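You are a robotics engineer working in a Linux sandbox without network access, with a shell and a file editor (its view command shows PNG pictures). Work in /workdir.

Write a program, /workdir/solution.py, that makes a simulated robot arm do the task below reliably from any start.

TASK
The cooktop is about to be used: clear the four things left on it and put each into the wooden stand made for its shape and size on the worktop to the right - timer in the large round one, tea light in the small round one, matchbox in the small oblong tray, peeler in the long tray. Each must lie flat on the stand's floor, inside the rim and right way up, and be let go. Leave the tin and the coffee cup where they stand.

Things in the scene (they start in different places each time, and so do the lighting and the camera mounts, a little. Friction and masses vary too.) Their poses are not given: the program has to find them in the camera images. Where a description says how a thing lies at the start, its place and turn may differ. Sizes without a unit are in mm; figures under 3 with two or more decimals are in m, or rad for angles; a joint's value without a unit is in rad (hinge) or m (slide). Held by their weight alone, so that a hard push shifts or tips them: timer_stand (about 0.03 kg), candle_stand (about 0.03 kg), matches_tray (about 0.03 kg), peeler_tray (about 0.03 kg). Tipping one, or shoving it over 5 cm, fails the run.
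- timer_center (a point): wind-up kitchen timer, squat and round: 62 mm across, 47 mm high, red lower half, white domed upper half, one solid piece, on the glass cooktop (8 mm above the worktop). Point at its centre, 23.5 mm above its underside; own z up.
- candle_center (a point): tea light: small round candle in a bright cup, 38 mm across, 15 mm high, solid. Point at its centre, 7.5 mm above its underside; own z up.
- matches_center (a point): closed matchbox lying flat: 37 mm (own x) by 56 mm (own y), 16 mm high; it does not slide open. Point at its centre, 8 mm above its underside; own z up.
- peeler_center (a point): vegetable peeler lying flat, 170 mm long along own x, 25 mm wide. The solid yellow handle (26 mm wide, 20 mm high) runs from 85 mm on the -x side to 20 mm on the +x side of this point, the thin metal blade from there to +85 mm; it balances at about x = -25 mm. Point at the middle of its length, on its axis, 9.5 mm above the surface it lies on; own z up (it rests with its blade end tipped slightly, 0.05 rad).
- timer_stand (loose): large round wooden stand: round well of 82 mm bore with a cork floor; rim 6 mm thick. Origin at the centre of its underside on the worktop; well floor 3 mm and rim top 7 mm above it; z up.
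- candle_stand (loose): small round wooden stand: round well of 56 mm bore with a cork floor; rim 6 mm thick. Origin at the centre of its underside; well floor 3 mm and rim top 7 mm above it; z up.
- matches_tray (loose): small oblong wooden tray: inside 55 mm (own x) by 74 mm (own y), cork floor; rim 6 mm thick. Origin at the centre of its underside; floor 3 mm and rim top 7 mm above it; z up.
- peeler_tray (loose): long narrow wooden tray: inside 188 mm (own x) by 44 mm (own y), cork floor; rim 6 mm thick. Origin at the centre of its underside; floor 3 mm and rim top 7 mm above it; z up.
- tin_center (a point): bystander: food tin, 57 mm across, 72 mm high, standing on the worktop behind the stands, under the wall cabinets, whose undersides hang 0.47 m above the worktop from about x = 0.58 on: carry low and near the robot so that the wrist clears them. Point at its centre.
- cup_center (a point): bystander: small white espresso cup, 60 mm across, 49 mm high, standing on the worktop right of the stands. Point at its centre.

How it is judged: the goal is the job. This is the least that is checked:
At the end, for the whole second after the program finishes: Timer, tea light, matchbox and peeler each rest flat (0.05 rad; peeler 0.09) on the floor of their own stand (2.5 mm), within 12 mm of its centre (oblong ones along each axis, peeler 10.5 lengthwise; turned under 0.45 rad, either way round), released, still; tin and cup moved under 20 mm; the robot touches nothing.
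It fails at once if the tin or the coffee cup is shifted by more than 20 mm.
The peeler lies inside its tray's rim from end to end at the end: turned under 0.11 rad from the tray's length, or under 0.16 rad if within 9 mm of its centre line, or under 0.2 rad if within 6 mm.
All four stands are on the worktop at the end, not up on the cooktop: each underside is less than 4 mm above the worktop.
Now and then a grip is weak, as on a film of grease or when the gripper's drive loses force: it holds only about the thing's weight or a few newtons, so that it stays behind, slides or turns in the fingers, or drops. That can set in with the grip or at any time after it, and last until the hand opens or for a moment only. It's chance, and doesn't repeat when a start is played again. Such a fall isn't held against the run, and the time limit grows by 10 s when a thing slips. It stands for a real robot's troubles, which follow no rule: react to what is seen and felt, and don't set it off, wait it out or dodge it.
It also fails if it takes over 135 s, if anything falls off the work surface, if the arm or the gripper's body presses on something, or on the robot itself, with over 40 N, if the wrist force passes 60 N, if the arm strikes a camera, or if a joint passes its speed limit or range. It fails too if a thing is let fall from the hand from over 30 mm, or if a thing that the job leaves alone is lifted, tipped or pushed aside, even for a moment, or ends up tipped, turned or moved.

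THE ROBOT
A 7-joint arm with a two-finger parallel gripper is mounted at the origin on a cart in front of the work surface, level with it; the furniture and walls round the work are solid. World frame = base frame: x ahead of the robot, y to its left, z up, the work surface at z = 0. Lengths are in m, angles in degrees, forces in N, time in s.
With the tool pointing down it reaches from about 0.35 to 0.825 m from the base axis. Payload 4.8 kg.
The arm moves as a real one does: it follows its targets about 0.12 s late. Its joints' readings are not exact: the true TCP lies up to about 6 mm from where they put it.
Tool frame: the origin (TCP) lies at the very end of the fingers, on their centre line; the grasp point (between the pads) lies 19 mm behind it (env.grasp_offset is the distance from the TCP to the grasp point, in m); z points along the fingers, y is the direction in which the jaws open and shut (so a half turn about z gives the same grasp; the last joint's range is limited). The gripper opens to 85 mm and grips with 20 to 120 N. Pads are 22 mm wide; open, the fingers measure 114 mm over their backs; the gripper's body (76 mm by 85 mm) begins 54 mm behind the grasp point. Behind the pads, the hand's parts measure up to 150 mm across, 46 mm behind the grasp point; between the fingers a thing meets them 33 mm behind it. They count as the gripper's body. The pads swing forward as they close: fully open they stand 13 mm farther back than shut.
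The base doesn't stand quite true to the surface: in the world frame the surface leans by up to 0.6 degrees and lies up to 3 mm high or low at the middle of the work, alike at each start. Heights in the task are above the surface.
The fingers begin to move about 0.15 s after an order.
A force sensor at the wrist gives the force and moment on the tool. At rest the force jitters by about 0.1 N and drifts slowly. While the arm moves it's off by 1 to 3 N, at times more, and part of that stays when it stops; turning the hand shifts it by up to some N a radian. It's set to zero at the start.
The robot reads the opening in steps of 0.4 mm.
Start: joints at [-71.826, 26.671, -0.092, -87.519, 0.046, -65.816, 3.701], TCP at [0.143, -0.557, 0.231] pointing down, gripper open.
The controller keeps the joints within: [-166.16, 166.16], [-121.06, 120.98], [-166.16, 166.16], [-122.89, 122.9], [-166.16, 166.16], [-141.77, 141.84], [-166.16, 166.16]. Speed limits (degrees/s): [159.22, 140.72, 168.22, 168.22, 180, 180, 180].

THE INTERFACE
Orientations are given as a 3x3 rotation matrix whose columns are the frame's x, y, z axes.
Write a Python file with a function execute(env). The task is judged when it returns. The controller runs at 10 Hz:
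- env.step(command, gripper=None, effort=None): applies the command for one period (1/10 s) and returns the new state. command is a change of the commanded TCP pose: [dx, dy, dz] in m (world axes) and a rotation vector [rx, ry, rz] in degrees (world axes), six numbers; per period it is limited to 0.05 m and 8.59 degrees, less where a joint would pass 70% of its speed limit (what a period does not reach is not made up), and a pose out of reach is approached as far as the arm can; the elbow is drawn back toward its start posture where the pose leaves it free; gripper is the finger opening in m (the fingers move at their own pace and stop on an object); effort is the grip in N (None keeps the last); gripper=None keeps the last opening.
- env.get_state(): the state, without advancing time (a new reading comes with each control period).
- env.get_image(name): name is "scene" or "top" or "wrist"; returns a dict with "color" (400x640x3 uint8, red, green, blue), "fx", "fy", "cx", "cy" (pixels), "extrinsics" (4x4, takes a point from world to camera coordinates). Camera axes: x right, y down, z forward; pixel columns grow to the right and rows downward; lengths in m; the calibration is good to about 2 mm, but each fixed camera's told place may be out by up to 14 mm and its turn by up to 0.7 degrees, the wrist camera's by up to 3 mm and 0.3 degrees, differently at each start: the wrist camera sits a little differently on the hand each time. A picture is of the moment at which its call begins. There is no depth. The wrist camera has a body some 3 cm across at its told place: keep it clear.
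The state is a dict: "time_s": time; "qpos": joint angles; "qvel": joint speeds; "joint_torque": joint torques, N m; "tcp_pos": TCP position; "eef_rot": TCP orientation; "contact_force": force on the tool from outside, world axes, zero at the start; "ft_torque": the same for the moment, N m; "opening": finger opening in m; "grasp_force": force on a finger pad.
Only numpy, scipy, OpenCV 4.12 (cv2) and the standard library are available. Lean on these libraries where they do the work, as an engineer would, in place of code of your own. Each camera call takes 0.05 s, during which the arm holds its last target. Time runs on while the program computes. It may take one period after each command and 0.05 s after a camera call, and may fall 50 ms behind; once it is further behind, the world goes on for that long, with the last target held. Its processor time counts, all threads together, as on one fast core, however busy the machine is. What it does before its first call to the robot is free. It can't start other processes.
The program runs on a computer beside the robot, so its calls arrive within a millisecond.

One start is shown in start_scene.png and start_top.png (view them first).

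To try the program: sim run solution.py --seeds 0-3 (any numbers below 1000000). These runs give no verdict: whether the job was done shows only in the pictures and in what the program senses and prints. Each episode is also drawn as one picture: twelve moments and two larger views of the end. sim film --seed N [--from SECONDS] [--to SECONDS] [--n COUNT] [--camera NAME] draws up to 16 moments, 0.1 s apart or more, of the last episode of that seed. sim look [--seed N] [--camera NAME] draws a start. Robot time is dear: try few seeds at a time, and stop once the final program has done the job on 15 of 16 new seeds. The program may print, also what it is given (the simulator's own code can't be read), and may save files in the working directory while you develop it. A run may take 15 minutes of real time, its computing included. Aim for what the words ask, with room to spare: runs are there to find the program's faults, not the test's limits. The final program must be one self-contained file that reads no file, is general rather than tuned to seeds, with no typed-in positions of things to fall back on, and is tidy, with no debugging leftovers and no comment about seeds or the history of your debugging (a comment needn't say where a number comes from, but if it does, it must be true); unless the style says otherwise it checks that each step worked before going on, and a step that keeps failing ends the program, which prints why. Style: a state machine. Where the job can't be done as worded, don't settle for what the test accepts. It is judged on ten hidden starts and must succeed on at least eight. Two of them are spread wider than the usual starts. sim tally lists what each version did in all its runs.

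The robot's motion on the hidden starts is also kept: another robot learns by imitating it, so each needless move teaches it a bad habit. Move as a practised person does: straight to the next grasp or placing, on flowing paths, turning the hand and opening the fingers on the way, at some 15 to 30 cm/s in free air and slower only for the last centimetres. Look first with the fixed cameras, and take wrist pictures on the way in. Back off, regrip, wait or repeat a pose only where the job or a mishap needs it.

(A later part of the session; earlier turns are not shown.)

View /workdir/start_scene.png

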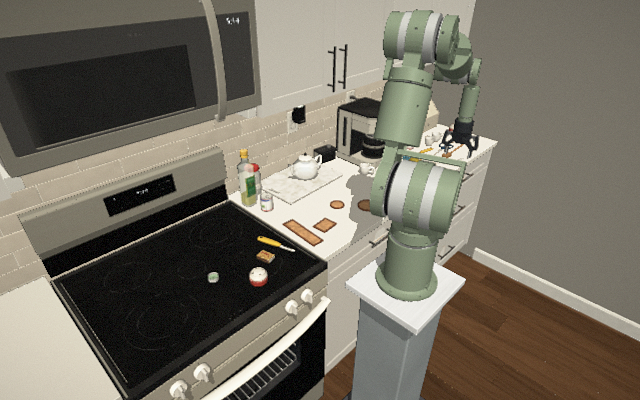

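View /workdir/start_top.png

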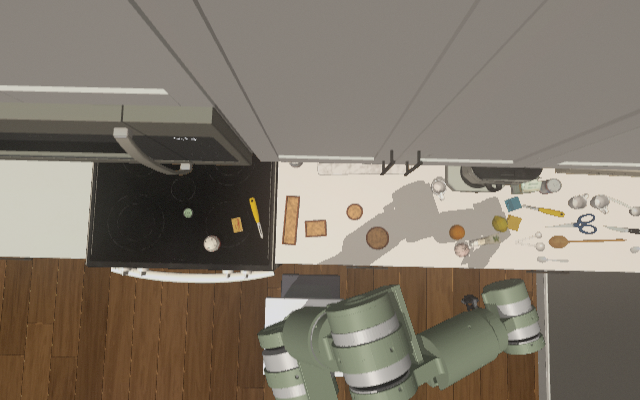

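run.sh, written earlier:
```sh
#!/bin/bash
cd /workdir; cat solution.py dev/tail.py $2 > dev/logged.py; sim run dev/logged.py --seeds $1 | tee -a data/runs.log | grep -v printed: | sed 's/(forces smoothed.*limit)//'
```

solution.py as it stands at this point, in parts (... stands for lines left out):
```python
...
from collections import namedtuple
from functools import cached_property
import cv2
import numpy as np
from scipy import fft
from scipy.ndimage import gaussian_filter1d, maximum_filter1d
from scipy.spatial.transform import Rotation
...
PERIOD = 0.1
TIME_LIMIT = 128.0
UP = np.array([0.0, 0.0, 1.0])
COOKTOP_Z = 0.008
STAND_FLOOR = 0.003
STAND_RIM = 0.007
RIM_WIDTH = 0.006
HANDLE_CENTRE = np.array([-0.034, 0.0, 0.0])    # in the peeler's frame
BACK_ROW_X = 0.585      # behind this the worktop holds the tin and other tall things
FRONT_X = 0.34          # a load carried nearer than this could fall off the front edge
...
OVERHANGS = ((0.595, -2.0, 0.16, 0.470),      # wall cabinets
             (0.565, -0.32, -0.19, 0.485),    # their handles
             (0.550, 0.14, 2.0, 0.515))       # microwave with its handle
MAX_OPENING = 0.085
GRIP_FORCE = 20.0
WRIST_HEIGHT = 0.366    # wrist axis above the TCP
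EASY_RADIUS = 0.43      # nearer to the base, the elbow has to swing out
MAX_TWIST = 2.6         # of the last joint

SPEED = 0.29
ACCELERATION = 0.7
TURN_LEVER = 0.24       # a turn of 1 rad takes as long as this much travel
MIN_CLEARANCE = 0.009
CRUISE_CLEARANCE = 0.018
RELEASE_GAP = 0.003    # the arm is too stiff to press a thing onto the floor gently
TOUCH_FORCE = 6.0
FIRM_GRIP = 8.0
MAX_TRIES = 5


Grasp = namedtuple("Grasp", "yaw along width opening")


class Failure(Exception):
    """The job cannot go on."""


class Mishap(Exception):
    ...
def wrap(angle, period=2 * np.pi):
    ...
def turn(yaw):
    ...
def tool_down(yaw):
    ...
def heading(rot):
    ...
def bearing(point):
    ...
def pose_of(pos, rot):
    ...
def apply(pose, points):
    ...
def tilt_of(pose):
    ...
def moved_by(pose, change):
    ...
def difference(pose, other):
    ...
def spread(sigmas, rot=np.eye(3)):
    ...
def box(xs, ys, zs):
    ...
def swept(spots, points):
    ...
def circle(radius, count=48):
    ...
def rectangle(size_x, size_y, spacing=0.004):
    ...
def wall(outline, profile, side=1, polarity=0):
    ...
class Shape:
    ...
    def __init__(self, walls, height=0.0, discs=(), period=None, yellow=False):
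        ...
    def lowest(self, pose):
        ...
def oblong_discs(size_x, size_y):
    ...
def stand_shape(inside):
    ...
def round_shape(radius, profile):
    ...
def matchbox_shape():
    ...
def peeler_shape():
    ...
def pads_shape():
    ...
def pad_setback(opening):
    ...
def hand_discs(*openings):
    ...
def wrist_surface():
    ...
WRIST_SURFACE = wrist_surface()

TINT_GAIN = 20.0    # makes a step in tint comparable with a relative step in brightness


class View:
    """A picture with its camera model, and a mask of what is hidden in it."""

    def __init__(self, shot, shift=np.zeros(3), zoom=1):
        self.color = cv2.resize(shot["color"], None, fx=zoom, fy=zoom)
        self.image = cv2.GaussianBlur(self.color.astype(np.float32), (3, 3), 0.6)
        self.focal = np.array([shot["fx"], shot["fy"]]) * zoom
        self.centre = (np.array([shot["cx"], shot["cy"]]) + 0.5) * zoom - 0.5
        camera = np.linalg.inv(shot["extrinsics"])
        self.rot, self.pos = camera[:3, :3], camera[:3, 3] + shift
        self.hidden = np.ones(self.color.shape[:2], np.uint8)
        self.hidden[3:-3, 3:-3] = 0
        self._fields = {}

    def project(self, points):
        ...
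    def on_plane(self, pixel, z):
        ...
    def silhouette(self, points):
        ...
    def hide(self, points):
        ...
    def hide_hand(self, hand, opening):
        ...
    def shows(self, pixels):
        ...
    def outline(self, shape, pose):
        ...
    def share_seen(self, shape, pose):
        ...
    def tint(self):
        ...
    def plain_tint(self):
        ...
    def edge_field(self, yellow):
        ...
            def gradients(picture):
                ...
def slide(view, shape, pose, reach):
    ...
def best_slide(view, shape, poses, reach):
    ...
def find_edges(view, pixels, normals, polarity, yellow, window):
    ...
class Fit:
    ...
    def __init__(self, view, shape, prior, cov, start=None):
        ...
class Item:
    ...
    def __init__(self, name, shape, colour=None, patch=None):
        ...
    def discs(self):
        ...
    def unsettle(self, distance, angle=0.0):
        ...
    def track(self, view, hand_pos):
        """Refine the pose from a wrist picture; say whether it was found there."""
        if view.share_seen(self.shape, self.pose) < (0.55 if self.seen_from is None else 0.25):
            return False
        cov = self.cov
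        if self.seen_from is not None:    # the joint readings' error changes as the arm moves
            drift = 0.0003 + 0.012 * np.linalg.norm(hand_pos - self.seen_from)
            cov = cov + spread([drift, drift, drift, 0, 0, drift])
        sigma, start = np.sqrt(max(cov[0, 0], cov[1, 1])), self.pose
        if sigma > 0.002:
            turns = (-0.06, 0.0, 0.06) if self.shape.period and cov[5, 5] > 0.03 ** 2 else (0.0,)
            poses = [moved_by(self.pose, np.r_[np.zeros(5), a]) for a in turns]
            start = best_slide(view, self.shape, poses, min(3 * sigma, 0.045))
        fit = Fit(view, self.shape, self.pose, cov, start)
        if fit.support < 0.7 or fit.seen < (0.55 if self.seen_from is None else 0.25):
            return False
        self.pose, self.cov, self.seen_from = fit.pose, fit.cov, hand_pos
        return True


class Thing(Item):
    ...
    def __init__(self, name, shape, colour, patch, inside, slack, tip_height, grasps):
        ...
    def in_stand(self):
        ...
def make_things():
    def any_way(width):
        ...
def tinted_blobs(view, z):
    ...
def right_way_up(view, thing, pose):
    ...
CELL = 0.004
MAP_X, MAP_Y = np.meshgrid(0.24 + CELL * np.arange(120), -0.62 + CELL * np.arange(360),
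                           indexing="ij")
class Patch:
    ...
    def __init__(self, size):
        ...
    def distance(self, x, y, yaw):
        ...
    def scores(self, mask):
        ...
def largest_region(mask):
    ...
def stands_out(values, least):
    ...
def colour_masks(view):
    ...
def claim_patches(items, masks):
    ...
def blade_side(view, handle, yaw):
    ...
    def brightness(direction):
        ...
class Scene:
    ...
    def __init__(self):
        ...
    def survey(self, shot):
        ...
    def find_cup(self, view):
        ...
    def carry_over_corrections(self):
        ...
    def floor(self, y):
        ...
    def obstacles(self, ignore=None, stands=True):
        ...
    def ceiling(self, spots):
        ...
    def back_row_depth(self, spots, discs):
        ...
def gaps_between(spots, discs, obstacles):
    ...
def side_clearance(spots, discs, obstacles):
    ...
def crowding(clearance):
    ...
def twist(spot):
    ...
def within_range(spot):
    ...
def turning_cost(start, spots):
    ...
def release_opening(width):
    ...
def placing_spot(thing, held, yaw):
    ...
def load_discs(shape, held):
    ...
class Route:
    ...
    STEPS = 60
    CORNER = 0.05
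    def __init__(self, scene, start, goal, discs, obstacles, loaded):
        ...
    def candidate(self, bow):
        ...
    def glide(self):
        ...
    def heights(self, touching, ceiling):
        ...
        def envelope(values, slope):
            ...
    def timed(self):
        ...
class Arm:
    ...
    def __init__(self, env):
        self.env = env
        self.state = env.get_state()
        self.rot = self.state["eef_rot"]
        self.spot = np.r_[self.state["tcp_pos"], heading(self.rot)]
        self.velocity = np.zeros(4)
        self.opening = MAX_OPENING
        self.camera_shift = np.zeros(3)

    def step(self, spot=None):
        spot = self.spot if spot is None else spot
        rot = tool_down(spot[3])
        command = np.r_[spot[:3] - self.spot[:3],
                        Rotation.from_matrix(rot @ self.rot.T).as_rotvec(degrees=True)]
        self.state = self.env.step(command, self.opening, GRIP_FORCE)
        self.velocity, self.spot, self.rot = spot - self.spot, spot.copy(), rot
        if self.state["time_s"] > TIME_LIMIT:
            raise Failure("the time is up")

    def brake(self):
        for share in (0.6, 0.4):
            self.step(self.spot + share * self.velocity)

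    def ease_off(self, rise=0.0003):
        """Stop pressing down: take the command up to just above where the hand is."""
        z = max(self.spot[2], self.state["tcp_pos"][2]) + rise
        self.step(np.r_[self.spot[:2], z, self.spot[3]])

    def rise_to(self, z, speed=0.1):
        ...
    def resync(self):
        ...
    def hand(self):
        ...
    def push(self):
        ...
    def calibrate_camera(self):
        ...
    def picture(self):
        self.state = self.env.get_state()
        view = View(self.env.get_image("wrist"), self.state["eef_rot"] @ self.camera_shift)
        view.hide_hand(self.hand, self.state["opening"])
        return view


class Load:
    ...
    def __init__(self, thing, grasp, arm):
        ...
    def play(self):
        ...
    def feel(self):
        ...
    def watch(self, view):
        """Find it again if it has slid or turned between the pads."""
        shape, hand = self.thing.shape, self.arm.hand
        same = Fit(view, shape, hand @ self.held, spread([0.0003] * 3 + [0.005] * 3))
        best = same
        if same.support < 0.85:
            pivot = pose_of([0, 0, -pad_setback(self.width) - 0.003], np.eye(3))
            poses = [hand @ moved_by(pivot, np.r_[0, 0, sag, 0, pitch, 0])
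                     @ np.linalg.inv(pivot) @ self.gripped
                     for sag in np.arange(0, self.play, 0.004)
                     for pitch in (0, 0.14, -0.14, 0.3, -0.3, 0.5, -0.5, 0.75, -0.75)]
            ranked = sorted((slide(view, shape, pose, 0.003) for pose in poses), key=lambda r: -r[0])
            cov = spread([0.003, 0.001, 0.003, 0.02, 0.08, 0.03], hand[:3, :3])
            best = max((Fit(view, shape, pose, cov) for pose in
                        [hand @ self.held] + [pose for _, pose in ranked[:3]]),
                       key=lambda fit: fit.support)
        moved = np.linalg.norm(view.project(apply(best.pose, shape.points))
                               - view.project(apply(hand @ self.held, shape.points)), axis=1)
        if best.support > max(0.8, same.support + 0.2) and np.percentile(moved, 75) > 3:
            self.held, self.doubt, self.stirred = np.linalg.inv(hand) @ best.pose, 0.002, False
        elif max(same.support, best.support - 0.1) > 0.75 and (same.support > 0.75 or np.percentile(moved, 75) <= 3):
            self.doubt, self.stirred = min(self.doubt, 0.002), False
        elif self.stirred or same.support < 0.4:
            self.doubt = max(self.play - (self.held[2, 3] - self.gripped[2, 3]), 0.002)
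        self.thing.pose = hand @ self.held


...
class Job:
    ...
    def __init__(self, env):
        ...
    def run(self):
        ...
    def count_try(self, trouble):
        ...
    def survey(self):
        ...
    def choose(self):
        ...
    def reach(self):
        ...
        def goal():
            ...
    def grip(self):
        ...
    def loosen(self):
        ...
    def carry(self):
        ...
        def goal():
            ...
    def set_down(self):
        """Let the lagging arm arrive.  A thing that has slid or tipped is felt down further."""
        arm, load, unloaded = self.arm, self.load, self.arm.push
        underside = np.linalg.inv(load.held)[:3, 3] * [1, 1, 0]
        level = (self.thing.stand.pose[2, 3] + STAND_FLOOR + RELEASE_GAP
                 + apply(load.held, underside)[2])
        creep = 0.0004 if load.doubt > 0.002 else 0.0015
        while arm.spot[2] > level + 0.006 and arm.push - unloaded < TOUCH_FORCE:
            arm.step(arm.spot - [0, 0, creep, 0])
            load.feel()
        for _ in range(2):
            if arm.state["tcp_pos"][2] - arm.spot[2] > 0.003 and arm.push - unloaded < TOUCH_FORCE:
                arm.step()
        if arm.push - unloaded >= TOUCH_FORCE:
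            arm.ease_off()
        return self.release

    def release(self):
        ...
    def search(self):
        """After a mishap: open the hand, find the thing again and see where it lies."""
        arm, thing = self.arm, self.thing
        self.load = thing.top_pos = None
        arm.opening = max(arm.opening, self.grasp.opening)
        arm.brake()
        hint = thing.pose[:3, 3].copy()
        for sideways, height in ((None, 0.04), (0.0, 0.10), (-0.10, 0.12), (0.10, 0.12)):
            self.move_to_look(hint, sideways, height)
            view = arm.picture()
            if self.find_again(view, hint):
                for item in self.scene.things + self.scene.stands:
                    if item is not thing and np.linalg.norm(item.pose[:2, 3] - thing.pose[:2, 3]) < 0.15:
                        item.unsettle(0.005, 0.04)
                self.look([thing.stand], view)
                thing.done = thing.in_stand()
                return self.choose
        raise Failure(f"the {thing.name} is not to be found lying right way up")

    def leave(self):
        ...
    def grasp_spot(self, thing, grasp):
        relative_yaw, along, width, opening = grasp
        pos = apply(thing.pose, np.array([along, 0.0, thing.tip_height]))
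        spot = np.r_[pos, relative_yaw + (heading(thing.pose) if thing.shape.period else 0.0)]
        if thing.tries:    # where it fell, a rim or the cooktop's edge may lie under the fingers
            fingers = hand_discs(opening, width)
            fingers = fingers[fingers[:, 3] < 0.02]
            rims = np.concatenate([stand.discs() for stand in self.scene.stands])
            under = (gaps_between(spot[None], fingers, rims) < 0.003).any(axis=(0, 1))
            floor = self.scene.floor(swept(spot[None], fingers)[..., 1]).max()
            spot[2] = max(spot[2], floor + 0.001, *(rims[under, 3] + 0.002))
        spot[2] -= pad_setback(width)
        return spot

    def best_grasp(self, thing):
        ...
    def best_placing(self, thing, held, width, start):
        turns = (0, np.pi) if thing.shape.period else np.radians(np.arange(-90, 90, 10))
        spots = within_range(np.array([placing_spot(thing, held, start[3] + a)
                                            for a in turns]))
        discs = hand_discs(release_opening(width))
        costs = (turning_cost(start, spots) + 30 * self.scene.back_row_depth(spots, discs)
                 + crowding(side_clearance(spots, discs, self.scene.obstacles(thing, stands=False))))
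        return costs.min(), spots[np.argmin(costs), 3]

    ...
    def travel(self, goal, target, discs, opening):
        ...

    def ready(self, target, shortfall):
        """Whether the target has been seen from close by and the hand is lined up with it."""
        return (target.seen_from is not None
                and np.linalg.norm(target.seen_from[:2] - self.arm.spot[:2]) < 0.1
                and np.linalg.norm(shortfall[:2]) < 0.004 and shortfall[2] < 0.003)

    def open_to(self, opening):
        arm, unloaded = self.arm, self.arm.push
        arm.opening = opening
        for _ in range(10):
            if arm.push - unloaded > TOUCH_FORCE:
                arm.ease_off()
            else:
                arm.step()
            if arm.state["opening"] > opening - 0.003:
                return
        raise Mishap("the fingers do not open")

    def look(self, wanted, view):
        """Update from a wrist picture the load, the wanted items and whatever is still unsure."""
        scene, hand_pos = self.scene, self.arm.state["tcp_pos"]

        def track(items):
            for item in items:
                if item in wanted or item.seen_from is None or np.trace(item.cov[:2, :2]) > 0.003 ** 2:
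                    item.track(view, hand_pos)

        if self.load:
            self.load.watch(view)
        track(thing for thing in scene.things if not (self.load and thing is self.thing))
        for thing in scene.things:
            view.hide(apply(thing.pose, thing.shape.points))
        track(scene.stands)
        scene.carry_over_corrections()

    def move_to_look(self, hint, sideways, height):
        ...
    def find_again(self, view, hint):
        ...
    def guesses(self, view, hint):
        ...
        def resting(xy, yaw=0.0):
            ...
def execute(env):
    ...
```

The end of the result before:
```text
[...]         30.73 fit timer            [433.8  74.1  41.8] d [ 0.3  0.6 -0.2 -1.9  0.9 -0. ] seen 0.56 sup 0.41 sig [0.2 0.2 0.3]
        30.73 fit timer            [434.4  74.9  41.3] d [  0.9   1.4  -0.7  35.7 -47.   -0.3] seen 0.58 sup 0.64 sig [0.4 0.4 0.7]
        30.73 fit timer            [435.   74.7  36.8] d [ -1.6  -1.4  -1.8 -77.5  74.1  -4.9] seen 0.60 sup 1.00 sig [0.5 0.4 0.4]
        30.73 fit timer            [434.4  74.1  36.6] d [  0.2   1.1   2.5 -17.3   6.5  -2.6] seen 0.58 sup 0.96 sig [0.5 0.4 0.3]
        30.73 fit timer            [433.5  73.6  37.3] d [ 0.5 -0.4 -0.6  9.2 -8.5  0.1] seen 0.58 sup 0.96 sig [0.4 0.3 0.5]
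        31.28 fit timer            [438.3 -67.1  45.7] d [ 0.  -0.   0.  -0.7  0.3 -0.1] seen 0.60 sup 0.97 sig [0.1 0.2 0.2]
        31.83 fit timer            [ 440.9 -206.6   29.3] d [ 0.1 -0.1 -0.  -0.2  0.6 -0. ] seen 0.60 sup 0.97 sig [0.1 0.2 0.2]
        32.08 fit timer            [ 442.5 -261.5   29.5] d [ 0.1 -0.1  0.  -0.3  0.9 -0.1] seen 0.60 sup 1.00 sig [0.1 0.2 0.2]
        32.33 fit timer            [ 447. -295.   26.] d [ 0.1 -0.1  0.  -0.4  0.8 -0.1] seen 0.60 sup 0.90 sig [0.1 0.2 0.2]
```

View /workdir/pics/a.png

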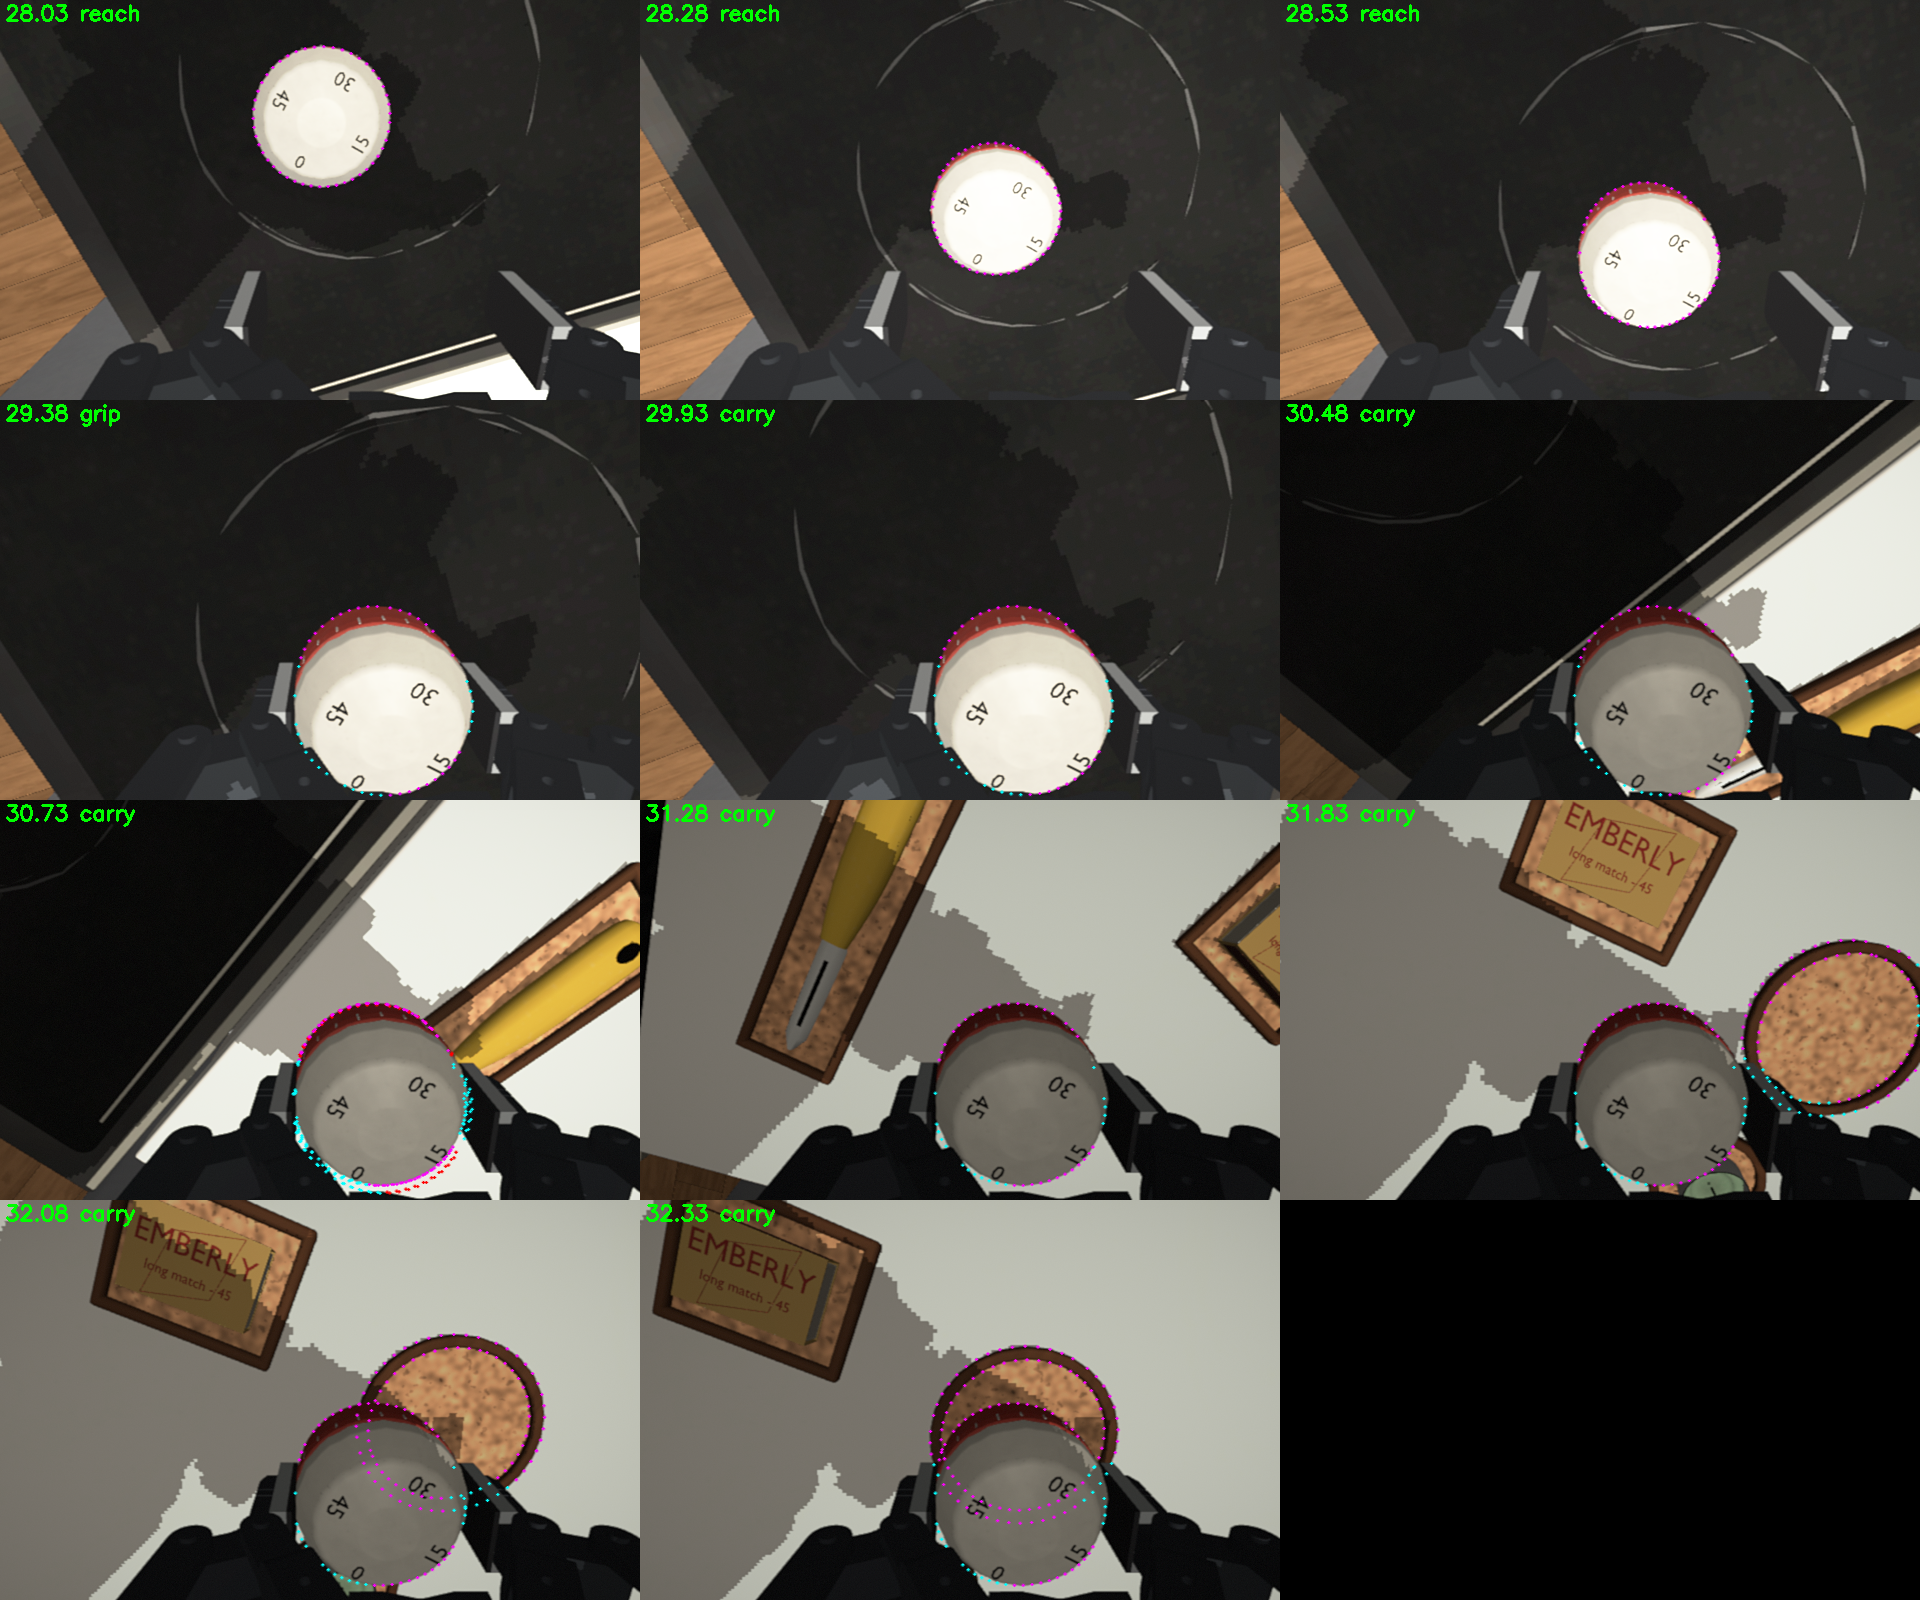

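```bash
cd /workdir && cat > /tmp/e.py <<'EOF'
exec(open('/workdir/dev/ed.py').read())
rep("RELEASE_GAP = 0.003    # the arm is too stiff to press a thing onto the floor gently",
    "RELEASE_GAP = 0.0045    # the arm is too stiff to press a thing onto the floor gently")
rep('''Grasp = namedtuple("Grasp", "yaw along width opening")
''','''# Hand yaw in the thing's frame, place along its x axis, its width there, opening on the way in.
Grasp = namedtuple("Grasp", "yaw along width opening")
''')
rep('''MAX_TRIES = 5


# Hand''','''MAX_TRIES = 5

# Hand''')
# blur
rep('''    def __init__(self, shot, shift=np.zeros(3), zoom=1):
''','''    def __init__(self, shot, shift=np.zeros(3), zoom=1, speed=0.0):
        self.speed = speed    # of the camera
''')
rep('''        self.pose, self.cov, self.seen_from = fit.pose, fit.cov, hand_pos
        return True
''','''        self.pose, self.cov, self.seen_from = fit.pose, fit.cov, hand_pos
        ray = self.pose[:3, 3] - view.pos    # blur changes the apparent size, and so the distance
        self.cov[:3, :3] += np.outer(ray, ray) / (ray @ ray) * (0.02 * view.speed) ** 2
        return True
''')
rep('''        self.velocity = np.zeros(4)
''','''        self.velocity = np.zeros(4)    # commanded, per period
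        self.speed = 0.0               # measured, in m/s
''')
rep('''        self.state = self.env.step(command, self.opening, GRIP_FORCE)
''','''        before, self.state = self.state, self.env.step(command, self.opening, GRIP_FORCE)
        self.speed = np.linalg.norm(self.state["tcp_pos"] - before["tcp_pos"]) / PERIOD
''')
rep('''        view = View(self.env.get_image("wrist"), self.state["eef_rot"] @ self.camera_shift)
''','''        view = View(self.env.get_image("wrist"), self.state["eef_rot"] @ self.camera_shift,
                    speed=self.speed)
''')
rep('''    def ease_off(self, rise=0.0003):''','''    def settle(self):
        for _ in range(4):
            if self.speed > 0.03:
                self.step()

    def ease_off(self, rise=0.0015):''')
rep('''            self.move_to_look(hint, sideways, height)
''','''            self.move_to_look(hint, sideways, height)
            arm.settle()
''')
between('''        if best.support > max(0.8, same.support + 0.2) and''','''        elif self.stirred or same''','''        shifted = np.percentile(moved, 75) > 3
        if shifted and best.support > max(0.8, same.support + 0.2):
            self.held, self.doubt, self.stirred = np.linalg.inv(hand) @ best.pose, 0.002, False
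        elif same.support > 0.75 or (not shifted and best.support > 0.85):
            self.doubt, self.stirred = min(self.doubt, 0.002), False
''')
between('''    def open_to(self, opening):''','''    def look(self''','''    def open_to(self, opening):
        """Open the fingers.  If their backs jam inside a rim, ease them in and rise out of it."""
        arm, unloaded, shut = self.arm, self.arm.push, self.arm.state["opening"]
        arm.opening = opening
        for count in range(14):
            before = arm.state["opening"]
            if arm.push - unloaded > TOUCH_FORCE:
                arm.ease_off()
            else:
                arm.step()
            reached = arm.state["opening"]
            if reached > opening - 0.003:
                return
            if count >= 3 and reached - before < 0.001 and arm.state["grasp_force"] > FIRM_GRIP:
                arm.opening = max(reached - 0.003, (shut + reached) / 2)
                arm.step()
                arm.rise_to(arm.spot[2] + 0.008, speed=0.03)
                arm.opening = opening
                arm.step()
                arm.step()
        raise Failure("the fingers do not open")

''')
rep('''        spots = within_range(np.array([placing_spot(thing, held, start[3] + a)
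                                            for a in turns]))''','''        spots = within_range(np.array([placing_spot(thing, held, start[3] + a) for a in turns]))''')
rep('''        relative_yaw, along, width, opening = grasp
        pos = apply(thing.pose, np.array([along, 0.0, thing.tip_height]))
        spot = np.r_[pos, relative_yaw + (heading(thing.pose) if thing.shape.period else 0.0)]
''','''        pos = apply(thing.pose, np.array([grasp.along, 0.0, thing.tip_height]))
        spot = np.r_[pos, grasp.yaw + (heading(thing.pose) if thing.shape.period else 0.0)]
''')
rep("fingers = hand_discs(opening, width)","fingers = hand_discs(grasp.opening, grasp.width)")
rep("spot[2] -= pad_setback(width)","spot[2] -= pad_setback(grasp.width)")
save()
EOF
python3 /tmp/e.py && dev/run.sh 14-17 | grep -v drawn | cut -c1-250
```

```text
seed 14: ran (32.0 s)
  peaks : {'wrist_N': 13.7, 'joint_speed': 0.34}
        8.2 tea light off   2.3  -2.5   4.7 yaw  -0.0 tilt 0.019 w 36.4 ['dz 5.9 F -0.3'] 
       16.1 peeler    off  -1.1  -0.1   4.3 yaw   0.2 tilt 0.006 w 24.2 ['dz 5.0 F -1.2'] 
       22.6 matchbox  off   1.0  -0.1   2.9 yaw   0.1 tilt 0.020 w 37.9 ['dz 5.9 F -0.5'] 
       29.8 timer     off   1.9  -1.9   3.8 yaw  -0.0 tilt 0.008 w 61.4 ['dz 7.3 F -1.1'] 
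    30.6 s: all four things are in their stands
      log 247582 [(25.6, 'grip', 13)]
seed 15: ran (33.1 s, 0.05 s of it while the program computed)
  peaks : {'wrist_N': 13.74, 'joint_speed': 0.24}
        8.0 tea light off  -2.6  -1.1   3.9 yaw  -0.0 tilt 0.007 w 35.6 ['dz 5.4 F 0.1'] 
       15.2 peeler    off   0.2  -0.3   2.2 yaw   0.1 tilt 0.027 w 24.2 ['dz 7.5 F -0.7'] 
       24.1 matchbox  off   2.0  -2.2   3.1 yaw   0.1 tilt 0.021 w 37.9 ['dz 7.0 F 0.5'] 
       30.9 timer     off  -0.1   0.4   3.9 yaw   0.0 tilt 0.008 w 61.0 ['dz 7.1 F -1.1'] 
    31.7 s: all four things are in their stands
      log 315283 [(7.8, 'release', 18), (11.1, 'grip', 13), (27.9, 'grip', 14)]
seed 16: ran (31.17 s, 0.07 s of it while the program computed)
  peaks : {'wrist_N': 15.46, 'joint_speed': 0.24}
        7.0 peeler    off  -2.5  -1.8   4.4 yaw  -0.3 tilt 0.005 w 24.2 ['dz 7.4 F -0.9'] 
       13.3 matchbox  off   0.1   0.8   4.3 yaw   0.0 tilt 0.013 w 54.7 ['dz 7.4 F -0.9'] 
       21.8 tea light off   0.8  -0.9   3.7 yaw  -0.0 tilt 0.011 w 36.4 ['dz 6.9 F -0.0'] 
       29.3 timer     off   2.5  -1.7   3.6 yaw  -0.0 tilt 0.016 w 61.4 ['dz 5.6 F -1.7'] 
    29.8 s: all four things are in their stands
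      log 514185 [(25.5, 'grip', 16)]
seed 17: ran (29.56 s, 0.16 s of it while the program computed)
  peaks : {'wrist_N': 15.22, 'joint_speed': 0.41}
        7.5 matchbox  off  -1.8  -1.5   3.7 yaw   0.1 tilt 0.008 w 37.9 ['dz 4.5 F -0.1'] 
       12.8 peeler    off   5.7   3.8   3.3 yaw  -0.3 tilt 0.009 w 24.2 ['dz 3.4 F -0.6'] 
       19.1 tea light off  -1.8   0.9   4.2 yaw  -0.0 tilt 0.014 w 36.0 ['dz 4.4 F 0.2'] 
       27.2 timer     off   2.6  -4.1   4.0 yaw  -0.0 tilt 0.007 w 61.0 ['dz 5.9 F -1.4'] 
    28.1 s: all four things are in their stands
      log 241818 [(22.9, 'grip', 15)]
4 run
```

```bash
cd /workdir && python3 dev/show.py 241818 9.5 13 sfi | cut -c1-170
```

View /workdir/pics/a.png

```text
 9.62 reach    [477.3 250.2  34.7] yaw -63 err [-2.6 -1.6 -1.3] F [-1.1 -0.1 -0.8] op 46.9/47 gf 0.0
        9.62 fit peeler           [488.5 229.    7.8] d [-0.5  1.1  0.   0.2 -0.  -0. ] seen 0.84 sup 1.00 sig [0.3 0.2 1.2]
 9.77 reach    [477.1 250.9  25.6] yaw -63 err [-2.7 -2.7  4. ] F [-0.5 -0.1 -0.2] op 46.9/47 gf 0.0
 9.87 reach    [477.  251.1  18.8] yaw -63 err [ 1.5 -0.5 10.2] F [-0.2 -0.2  1. ] op 46.9/47 gf 0.0
 9.97 reach    [477.  251.2  13.9] yaw -63 err [ 3.5  0.5 11. ] F [0.1 0.  0.9] op 46.9/47 gf 0.0
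10.07 reach    [477.  251.2  11.8] yaw -63 err [ 2.9 -0.1  6.2] F [-0.   0.6 -0.3] op 46.9/47 gf 0.0
10.17 grip     [477.  251.2  11.8] yaw -63 err [ 1.3 -0.6  0.7] F [-0.6  0.3  0. ] op 46.9/0 gf 0.0
10.27 grip     [477.  251.2  12.9] yaw -63 err [ 0.4 -0.4 -2. ] F [-0.2  0.3  0.2] op 41.1/0 gf 0.0
10.37 grip     [477.  251.2  13.3] yaw -63 err [ 0.2  0.1 -2.4] F [-0.1 -0.2  0.6] op 26.2/0 gf 0.0
10.47 grip     [477.  251.2  13.7] yaw -63 err [ 0.3  0.6 -2.3] F [-0.2 -0.3 -0.7] op 24.2/0 gf 21.1
        10.47 fit peeler           [488.8 228.8   7.7] d [-0.2 -0.5 -0.1  0.4 -1.2 -0.7] seen 0.60 sup 0.86 sig [0.2 0.2 0.5]
10.62 carry    [477.  251.2  17. ] yaw -63 err [ 1.2  1.1 -3.3] F [ 0.1 -0.1 -0.5] op 24.2/0 gf 21.1
10.72 carry    [476.6 244.3  22.7] yaw -62 err [ 1.8  7.3 -5.7] F [ 0.1  0.2 -1. ] op 24.2/0 gf 21.1
10.82 carry    [475.6 228.4  25.7] yaw -58 err [ 2.8 19.1 -3.6] F [-0.2  1.8 -0.3] op 24.2/0 gf 21.1
10.92 carry    [474.5 208.6  27. ] yaw -53 err [ 1.4 23.8 -0.7] F [-0.6  0.5  0.8] op 24.2/0 gf 21.1
11.02 carry    [473.3 188.4  27.1] yaw -46 err [ 1.4 24.6  1.9] F [0.9 0.8 0.1] op 24.2/0 gf 21.1
        11.02 fit peeler           [489.9 192.3  25.2] d [-0.  -0.  -0.   0.5 -0.1  0.5] seen 0.61 sup 0.86 sig [0.1 0.1 0.3]
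11.17 carry    [472.2 169.7  27.1] yaw -39 err [ 1.1 18.4  3.9] F [-0.   0.5 -0.3] op 24.2/0 gf 21.1
11.27 carry    [471.1 151.5  27. ] yaw -33 err [ 2.2 21.5  3.6] F [-0.9  0.7 -0.9] op 24.2/0 gf 21.1
11.37 carry    [470.  133.1  26.9] yaw -26 err [ 1.4 22.1  2.5] F [-0.2 -1.4 -1.3] op 24.2/0 gf 21.1
        11.37 fit peeler           [492.7 140.7  25.6] d [-0.   0.  -0.   0.3  0.   1.1] seen 0.61 sup 0.82 sig [0.2 0.1 0.3]
        11.37 fit peeler           [492.2 140.8  24.5] d [-0.5  0.1 -1.1  8.7 10.5 -1. ] seen 0.61 sup 0.82 sig [0.6 0.4 1.4]
        11.37 fit peeler           [492.2 140.8  24.5] d [-0.5  0.1 -1.1  8.7 10.5 -1. ] seen 0.61 sup 0.82 sig [0.6 0.4 1.4]
        11.37 fit peeler           [491.8 140.7  22.9] d [ 0.2  0.3  1.3  4.8 13.7  0.5] seen 0.61 sup 0.80 sig [0.6 0.4 1.4]
        11.37 fit peeler           [491.2 140.7  21.4] d [ 0.8  0.5  3.8  4.8 24.6 -0.4] seen 0.61 sup 0.84 sig [0.6 0.3 1.5]
        11.37 fit peeler stand     [490.4  40.7  -2.7] d [ 0.1 -0.5  0.5 -0.6 -0.2 -0. ] seen 0.40 sup 0.69 sig [0.8 0.4 0.9]
11.52 carry    [468.8 113.2  26.8] yaw -19 err [ 0.7 18.6  2.9] F [-1.4  0.7  0.2] op 24.2/0 gf 21.1
11.62 carry    [467.6  91.8  26.3] yaw -13 err [ 2.2 24.2  3.3] F [-1.6 -0.9  0. ] op 24.2/0 gf 21.1
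        11.62 fit peeler           [493.8 107.1  25.7] d [-0.   0.1 -0.  -0.2 -0.2 -0.5] seen 0.60 sup 0.80 sig [0.2 0.1 0.3]
        11.62 fit peeler           [493.2 106.9  23.9] d [-0.5 -0.  -1.8  2.7  1.8 -0.2] seen 0.61 sup 0.88 sig [0.6 0.3 1.5]
        11.62 fit peeler           [492.3 106.7  21.4] d [-0.5  0.2 -0.4  7.5 23.1 -4.6] seen 0.61 sup 0.82 sig [0.7 0.3 1.5]
        11.62 fit peeler           [493.3 107.   24.1] d [-1.3  0.3 -1.6  3.7  3.7 -0.5] seen 0.61 sup 0.88 sig [0.5 0.3 1.5]
        11.62 fit peeler           [491.8 106.5  19.7] d [ 0.1  0.5  1.9  4.3 30.2 -4.7] seen 0.63 sup 0.85 sig [0.6 0.3 1.5]
        11.62 fit peeler stand     [490.1  40.9  -3.7] d [-0.2 -0.3 -0.6 -1.3 -0.3 -0.1] seen 0.47 sup 1.00 sig [1.  0.4 0.8]
11.77 carry    [466.3  72.4  24.8] yaw -9 err [ 1.  18.6  4.1] F [-0.2  0.5 -0.5] op 24.2/0 gf 21.1
11.87 carry    [465.5  58.6  22.9] yaw -8 err [ 1.6 17.2  5.2] F [ 0.3 -0.1  0.6] op 24.2/0 gf 21.1
        11.87 fit peeler           [492.3  71.   24.3] d [-0.   0.2 -0.  -0.  -0.3  0.4] seen 0.60 sup 0.62 sig [0.2 0.1 0.3]
        11.87 fit peeler           [491.7  70.6  21.8] d [-0.7 -0.2 -2.5  6.1  0.6  2.2] seen 0.61 sup 0.67 sig [0.6 0.3 1.9]
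        11.87 fit peeler           [490.6  70.   17.3] d [0.2 0.5 0.9 0.2 2.  8.4] seen 0.63 sup 0.63 sig [0.6 0.3 1.7]
        11.87 fit peeler           [491.2  70.3  19.5] d [-0.3  0.1 -0.9  2.9 -0.7  5.7] seen 0.61 sup 0.67 sig [0.6 0.3 1.7]
        11.87 fit peeler           [491.7  70.7  22. ] d [-1.4 -0.1 -2.3  5.7 -1.5  2.7] seen 0.61 sup 0.67 sig [0.6 0.3 1.9]
        11.87 fit peeler stand     [489.7  41.   -4.4] d [-0.4  0.1 -0.7 -0.1 -0.  -0.1] seen 0.26 sup 1.00 sig [1.5 0.6 1.7]
12.02 carry    [464.6  49.2  19.8] yaw -8 err [ 1.8 11.1  6.5] F [-0.8 -0.9  0.2] op 24.2/0 gf 21.1
12.12 carry    [464.3  44.9  14.8] yaw -8 err [ 4.4  8.7 10.6] F [ 0.9 -1.   0.3] op 24.2/0 gf 21.1
        12.12 fit peeler           [494.1  49.8  21.9] d [-0.1 -0.  -0.   0.3 -0.4 -2.5] seen 0.60 sup 0.72 sig [0.2 0.1 0.3]
        12.12 fit peeler           [493.3  49.6  19.9] d [-0.8 -0.2 -2.   7.2 18.4 -4.2] seen 0.60 sup 0.74 sig [0.6 0.3 1.7]
        12.12 fit peeler           [492.7  49.3  17.9] d [-0.5  0.2 -0.1  5.4 30.4 -4.5] seen 0.61 sup 0.76 sig [0.6 0.3 1.7]
        12.12 fit peeler           [493.3  49.6  20.2] d [-1.6 -0.1 -1.8  8.1 24.9 -6.8] seen 0.60 sup 0.72 sig [0.6 0.3 1.8]
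        12.12 fit peeler           [492.2  49.   15.9] d [-0.1  0.7  2.   2.9 39.  -3.2] seen 0.63 sup 0.79 sig [0.6 0.3 1.7]
        12.12 fit peeler stand     [490.5  41.5  -3.3] d [ 0.9  0.6  1.1  0.7 -0.4 -0. ] seen 0.42 sup 1.00 sig [0.8 0.2 0.7]
12.27 carry    [464.9  45.3  10.5] yaw -8 err [2.  0.3 8.3] F [-0.5  0.6 -0.3] op 24.2/0 gf 21.1
12.37 carry    [465.   45.4   8.2] yaw -8 err [-1.  -2.   4.2] F [-0.3 -0.7 -1. ] op 24.2/0 gf 21.1
12.47 set_down [465.   45.4   8.2] yaw -8 err [-4.5 -3.1 -1. ] F [-0.3 -0.2 -0.6] op 24.2/0 gf 21.1
12.57 release  [465.   45.4   8.2] yaw -8 err [-6.9 -2.9 -2.9] F [-0.2 -1.   2.6] op 24.2/40 gf 22.6
12.67 release  [465.   45.4   8.2] yaw -8 err [-5.2 -1.9 -1.9] F [-0.7 -0.7  0.7] op 30.5/40 gf 0.0
12.77 release  [465.   45.4   8.2] yaw -8 err [-2.1 -0.9 -0.6] F [-0.2 -0.5  0.4] op 40.3/40 gf 0.0
        12.77 fit peeler           [484.4  39.   -0.1] d [-3.9 -1.6  0.2  5.8 -2.  -5.3] seen 0.81 sup 0.85 sig [0.5 0.3 1. ]
        12.77 fit peeler stand     [490.5  42.   -3.4] d [-0.   0.5 -0.  -0.4 -0.5 -0.7] seen 0.43 sup 1.00 sig [0.9 0.2 0.6]
12.92 reach    [465.   45.4  11.7] yaw -8 err [ 0.  -0.4 -2.9] F [-0.3 -0.5  0.4] op 40.3/40 gf 0.0
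```

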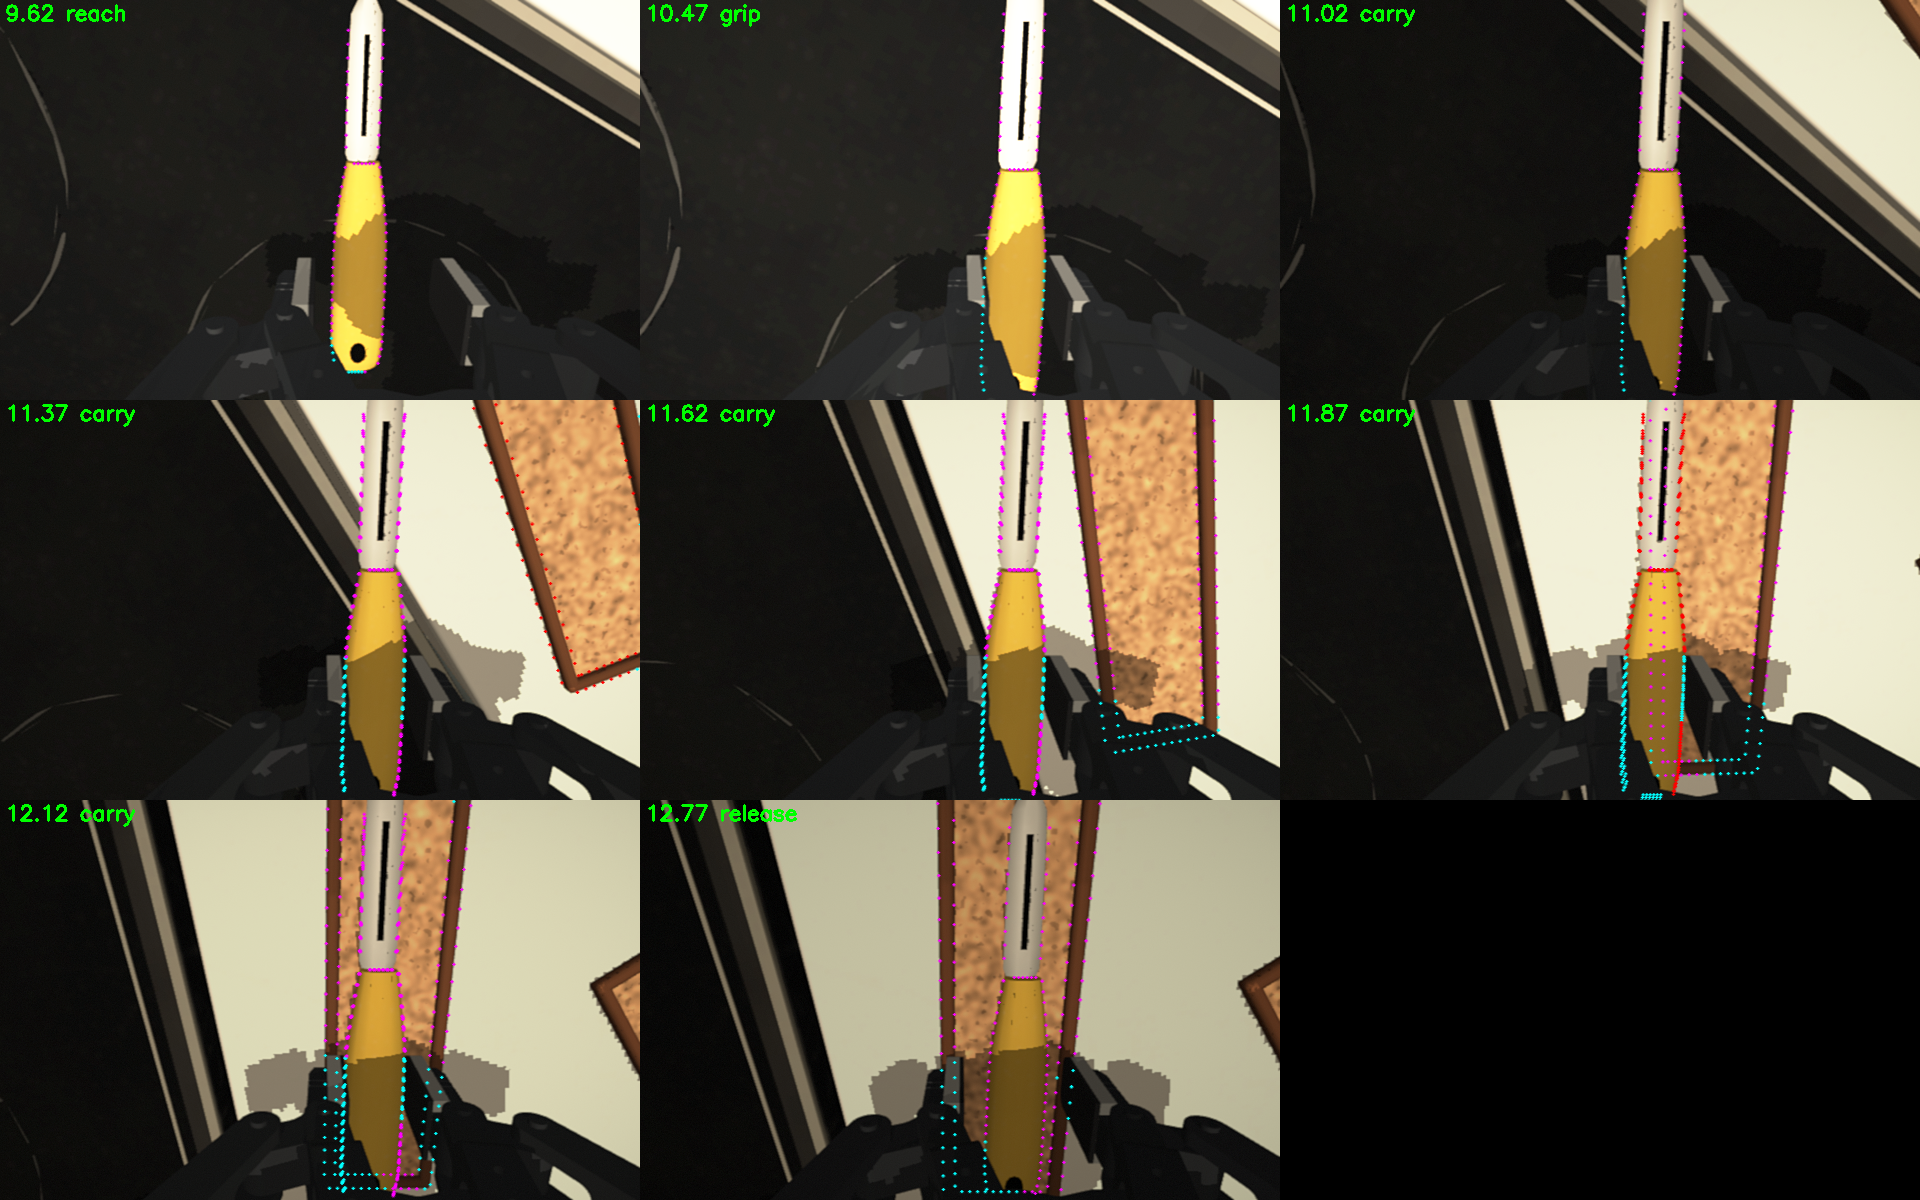

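```bash
cd /workdir && cat > /tmp/e.py <<'EOF'
exec(open('/workdir/dev/ed.py').read())
rep('''        for _ in range(2):
            if arm.state["tcp_pos"][2] - arm.spot[2] > 0.003 and arm.push - unloaded < TOUCH_FORCE:
                arm.step()
''','''        for _ in range(4):
            lag = np.linalg.norm(arm.state["tcp_pos"] - arm.spot[:3])
            if lag < 0.0035 or arm.push - unloaded >= TOUCH_FORCE:
                break
            arm.step()
''')
save()
EOF
python3 /tmp/e.py
cat > dev/drop.py <<'EOF'

_D={}
def _inject(s,g):
    j=_J[0]
    if not _D:
        _D['rng']=np.random.default_rng(int(abs(_LOG['shots'][0]['extrinsics'][0,3])*1e7));_D['n']=0
    if _D['n']>0:
        _D['n']-=1;return _D['w']
    if j.load and _LOG['states'][-1][1]=='carry':
        t=j.thing
        if t.name not in _D:
            _D[t.name]=_D['rng'].uniform(0.03,1.0)*np.linalg.norm(t.stand.pose[:2,3]-j.arm.spot[:2])
        if _D[t.name] and np.linalg.norm(t.stand.pose[:2,3]-j.arm.spot[:2])<_D[t.name]+0.04:
            print('     drop',t.name,round(s.st['time_s'],1),(j.arm.spot[:3]*1000).round())
            _D[t.name]=0;_D['n']=1;_D['w']=j.load.width+0.004;return _D['w']
    return g
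EOF
dev/run.sh 18-21 dev/drop.py | grep -v drawn | cut -c1-250
```

```text
seed 18: ran (40.64 s, 0.14 s of it while the program computed)
  peaks : {'wrist_N': 29.42, 'joint_speed': 0.25}
         drop tea light 5.5 [560. 167.  30.]
    6.1 s, tea light: it slipped from the fingers
       10.5 tea light off  -3.3  -1.7   4.2 yaw  -0.0 tilt 0.004 w 36.0 ['dz 4.9 F -0.5'] 
         drop matchbox 13.7 [442.  60.  25.]
    14.3 s, matchbox: it slipped from the fingers
       21.0 matchbox  off   1.9  -2.7   2.5 yaw  -0.5 tilt 0.027 w 37.9 ['dz 6.1 F -0.7'] 
         drop peeler 26.4 [435. 136.  31.]
    27.0 s, peeler: it slipped from the fingers
       31.6 peeler    off  -0.8   0.8   4.3 yaw  -0.6 tilt 0.007 w 24.2 ['dz 5.4 F -0.9'] 
         drop timer 37.4 [442. 117.  30.]
       38.8 timer     off   2.8   1.0   4.4 yaw  -0.0 tilt 0.008 w 61.0 BUMP slip [0. 0. 0. 0. 0. 0.] doubt 24.0
    39.2 s: all four things are in their stands
      log 209113 [(10.3, 'release', 33), (35.9, 'grip', 20), (38.2, 'carry', 22), (38.3, 'release', 21)]
seed 19: ran (23.79 s, 0.19 s of it while the program computed)
  peaks : {'wrist_N': 7.36, 'joint_speed': 0.48}
         drop peeler 5.2 [473. 197.  13.]
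    5.8 s, peeler: it slipped from the fingers
       10.4 peeler    off  -0.5  -2.1   3.3 yaw   0.5 tilt 0.009 w 24.2 ['dz 6.1 F -1.7'] slip [-0.3 -0.5  2.6 -0.7  1.8 11.6] doubt 2.0
         drop tea light 16.4 [501. -87.  47.]
    17.0 s, tea light: it slipped from the fingers
    Stopped: the tea light is not to be found lying right way up
      log 291119 []
seed 20: stopped at 49.73 s: the program stopped with an error, or used up its computing time (49.73 s, 0.48 s of it while the program computed)
  peaks : {'wrist_N': 19.31, 'joint_speed': 0.44}
    Traceback (most recent call last):
      File "/workdir/dev/logged.py", line 1441, in execute
        _pk.dump(_LOG,open('/workdir/data/run/%d.pkl'%k,'wb'))
        ~~~~~~~~^^^^^^^^^^^^^^^^^^^^^^^^^^^^^^^^^^^^^^^^^^^^^^
    OSError: [Errno 27] File too large
         drop tea light 8.0 [ 535. -326.   24.]
    8.6 s, tea light: it slipped from the fingers
       14.3 tea light off   0.7   0.8   5.0 yaw   0.0 tilt 0.038 w 36.4 ['dz 4.0 F -0.8'] 
         drop peeler 18.1 [484. 205.  16.]
    18.7 s, peeler: it slipped from the fingers
       27.2 peeler    off  -1.5  -0.6   4.4 yaw   0.2 tilt 0.006 w 24.2 ['dz 3.7 F -0.9'] 
         drop matchbox 31.4 [412. 222.  31.]
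    31.9 s, matchbox: it slipped from the fingers
       37.1 matchbox  off  -1.5   0.5   2.7 yaw   0.5 tilt 0.017 w 37.9 ['dz 6.1 F -0.3'] 
         drop timer 44.1 [ 440. -326.   23.]
    44.7 s, timer: it slipped from the fingers
       48.8 timer     off  -0.0  -2.1   3.6 yaw  -0.0 tilt 0.007 w 61.4 ['dz 5.9 F 0.7'] 
    49.6 s: all four things are in their stands
      log 688723 [(41.1, 'grip', 20)]
seed 21: stopped at 41.03 s: the program stopped with an error, or used up its computing time (41.03 s, 0.23 s of it while the program computed)
  peaks : {'wrist_N': 12.58, 'joint_speed': 0.21}
    Traceback (most recent call last):
      File "/workdir/dev/logged.py", line 1441, in execute
        _pk.dump(_LOG,open('/workdir/data/run/%d.pkl'%k,'wb'))
        ~~~~~~~~^^^^^^^^^^^^^^^^^^^^^^^^^^^^^^^^^^^^^^^^^^^^^^
    OSError: [Errno 27] File too large
         drop peeler 5.9 [474. -48.  28.]
    6.5 s, peeler: it slipped from the fingers
       11.4 peeler    off  -0.9   1.5   3.5 yaw  -0.7 tilt 0.006 w 24.2 ['dz 5.2 F -0.9'] 
         drop matchbox 15.1 [574. 243.  13.]
    15.7 s, matchbox: it slipped from the fingers
       20.9 matchbox  off  -1.3  -0.6   4.2 yaw   0.6 tilt 0.002 w 54.7 ['dz 6.3 F -0.7'] 
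         drop tea light 26.4 [442. -29.  22.]
    27.1 s, tea light: it slipped from the fingers
       30.9 tea light off  -4.0  -3.5   4.5 yaw   0.0 tilt 0.019 w 38.3 ['dz 4.4 F -0.0'] 
         drop timer 36.0 [480. -87.  37.]
    36.7 s, timer: it slipped from the fingers
       40.2 timer     off  -3.1   3.6   5.1 yaw   0.0 tilt 0.091 w 61.4 ['dz 4.2 F -1.8'] 
    40.9 s: all four things are in their stands
      log 580272 []
4 run
```

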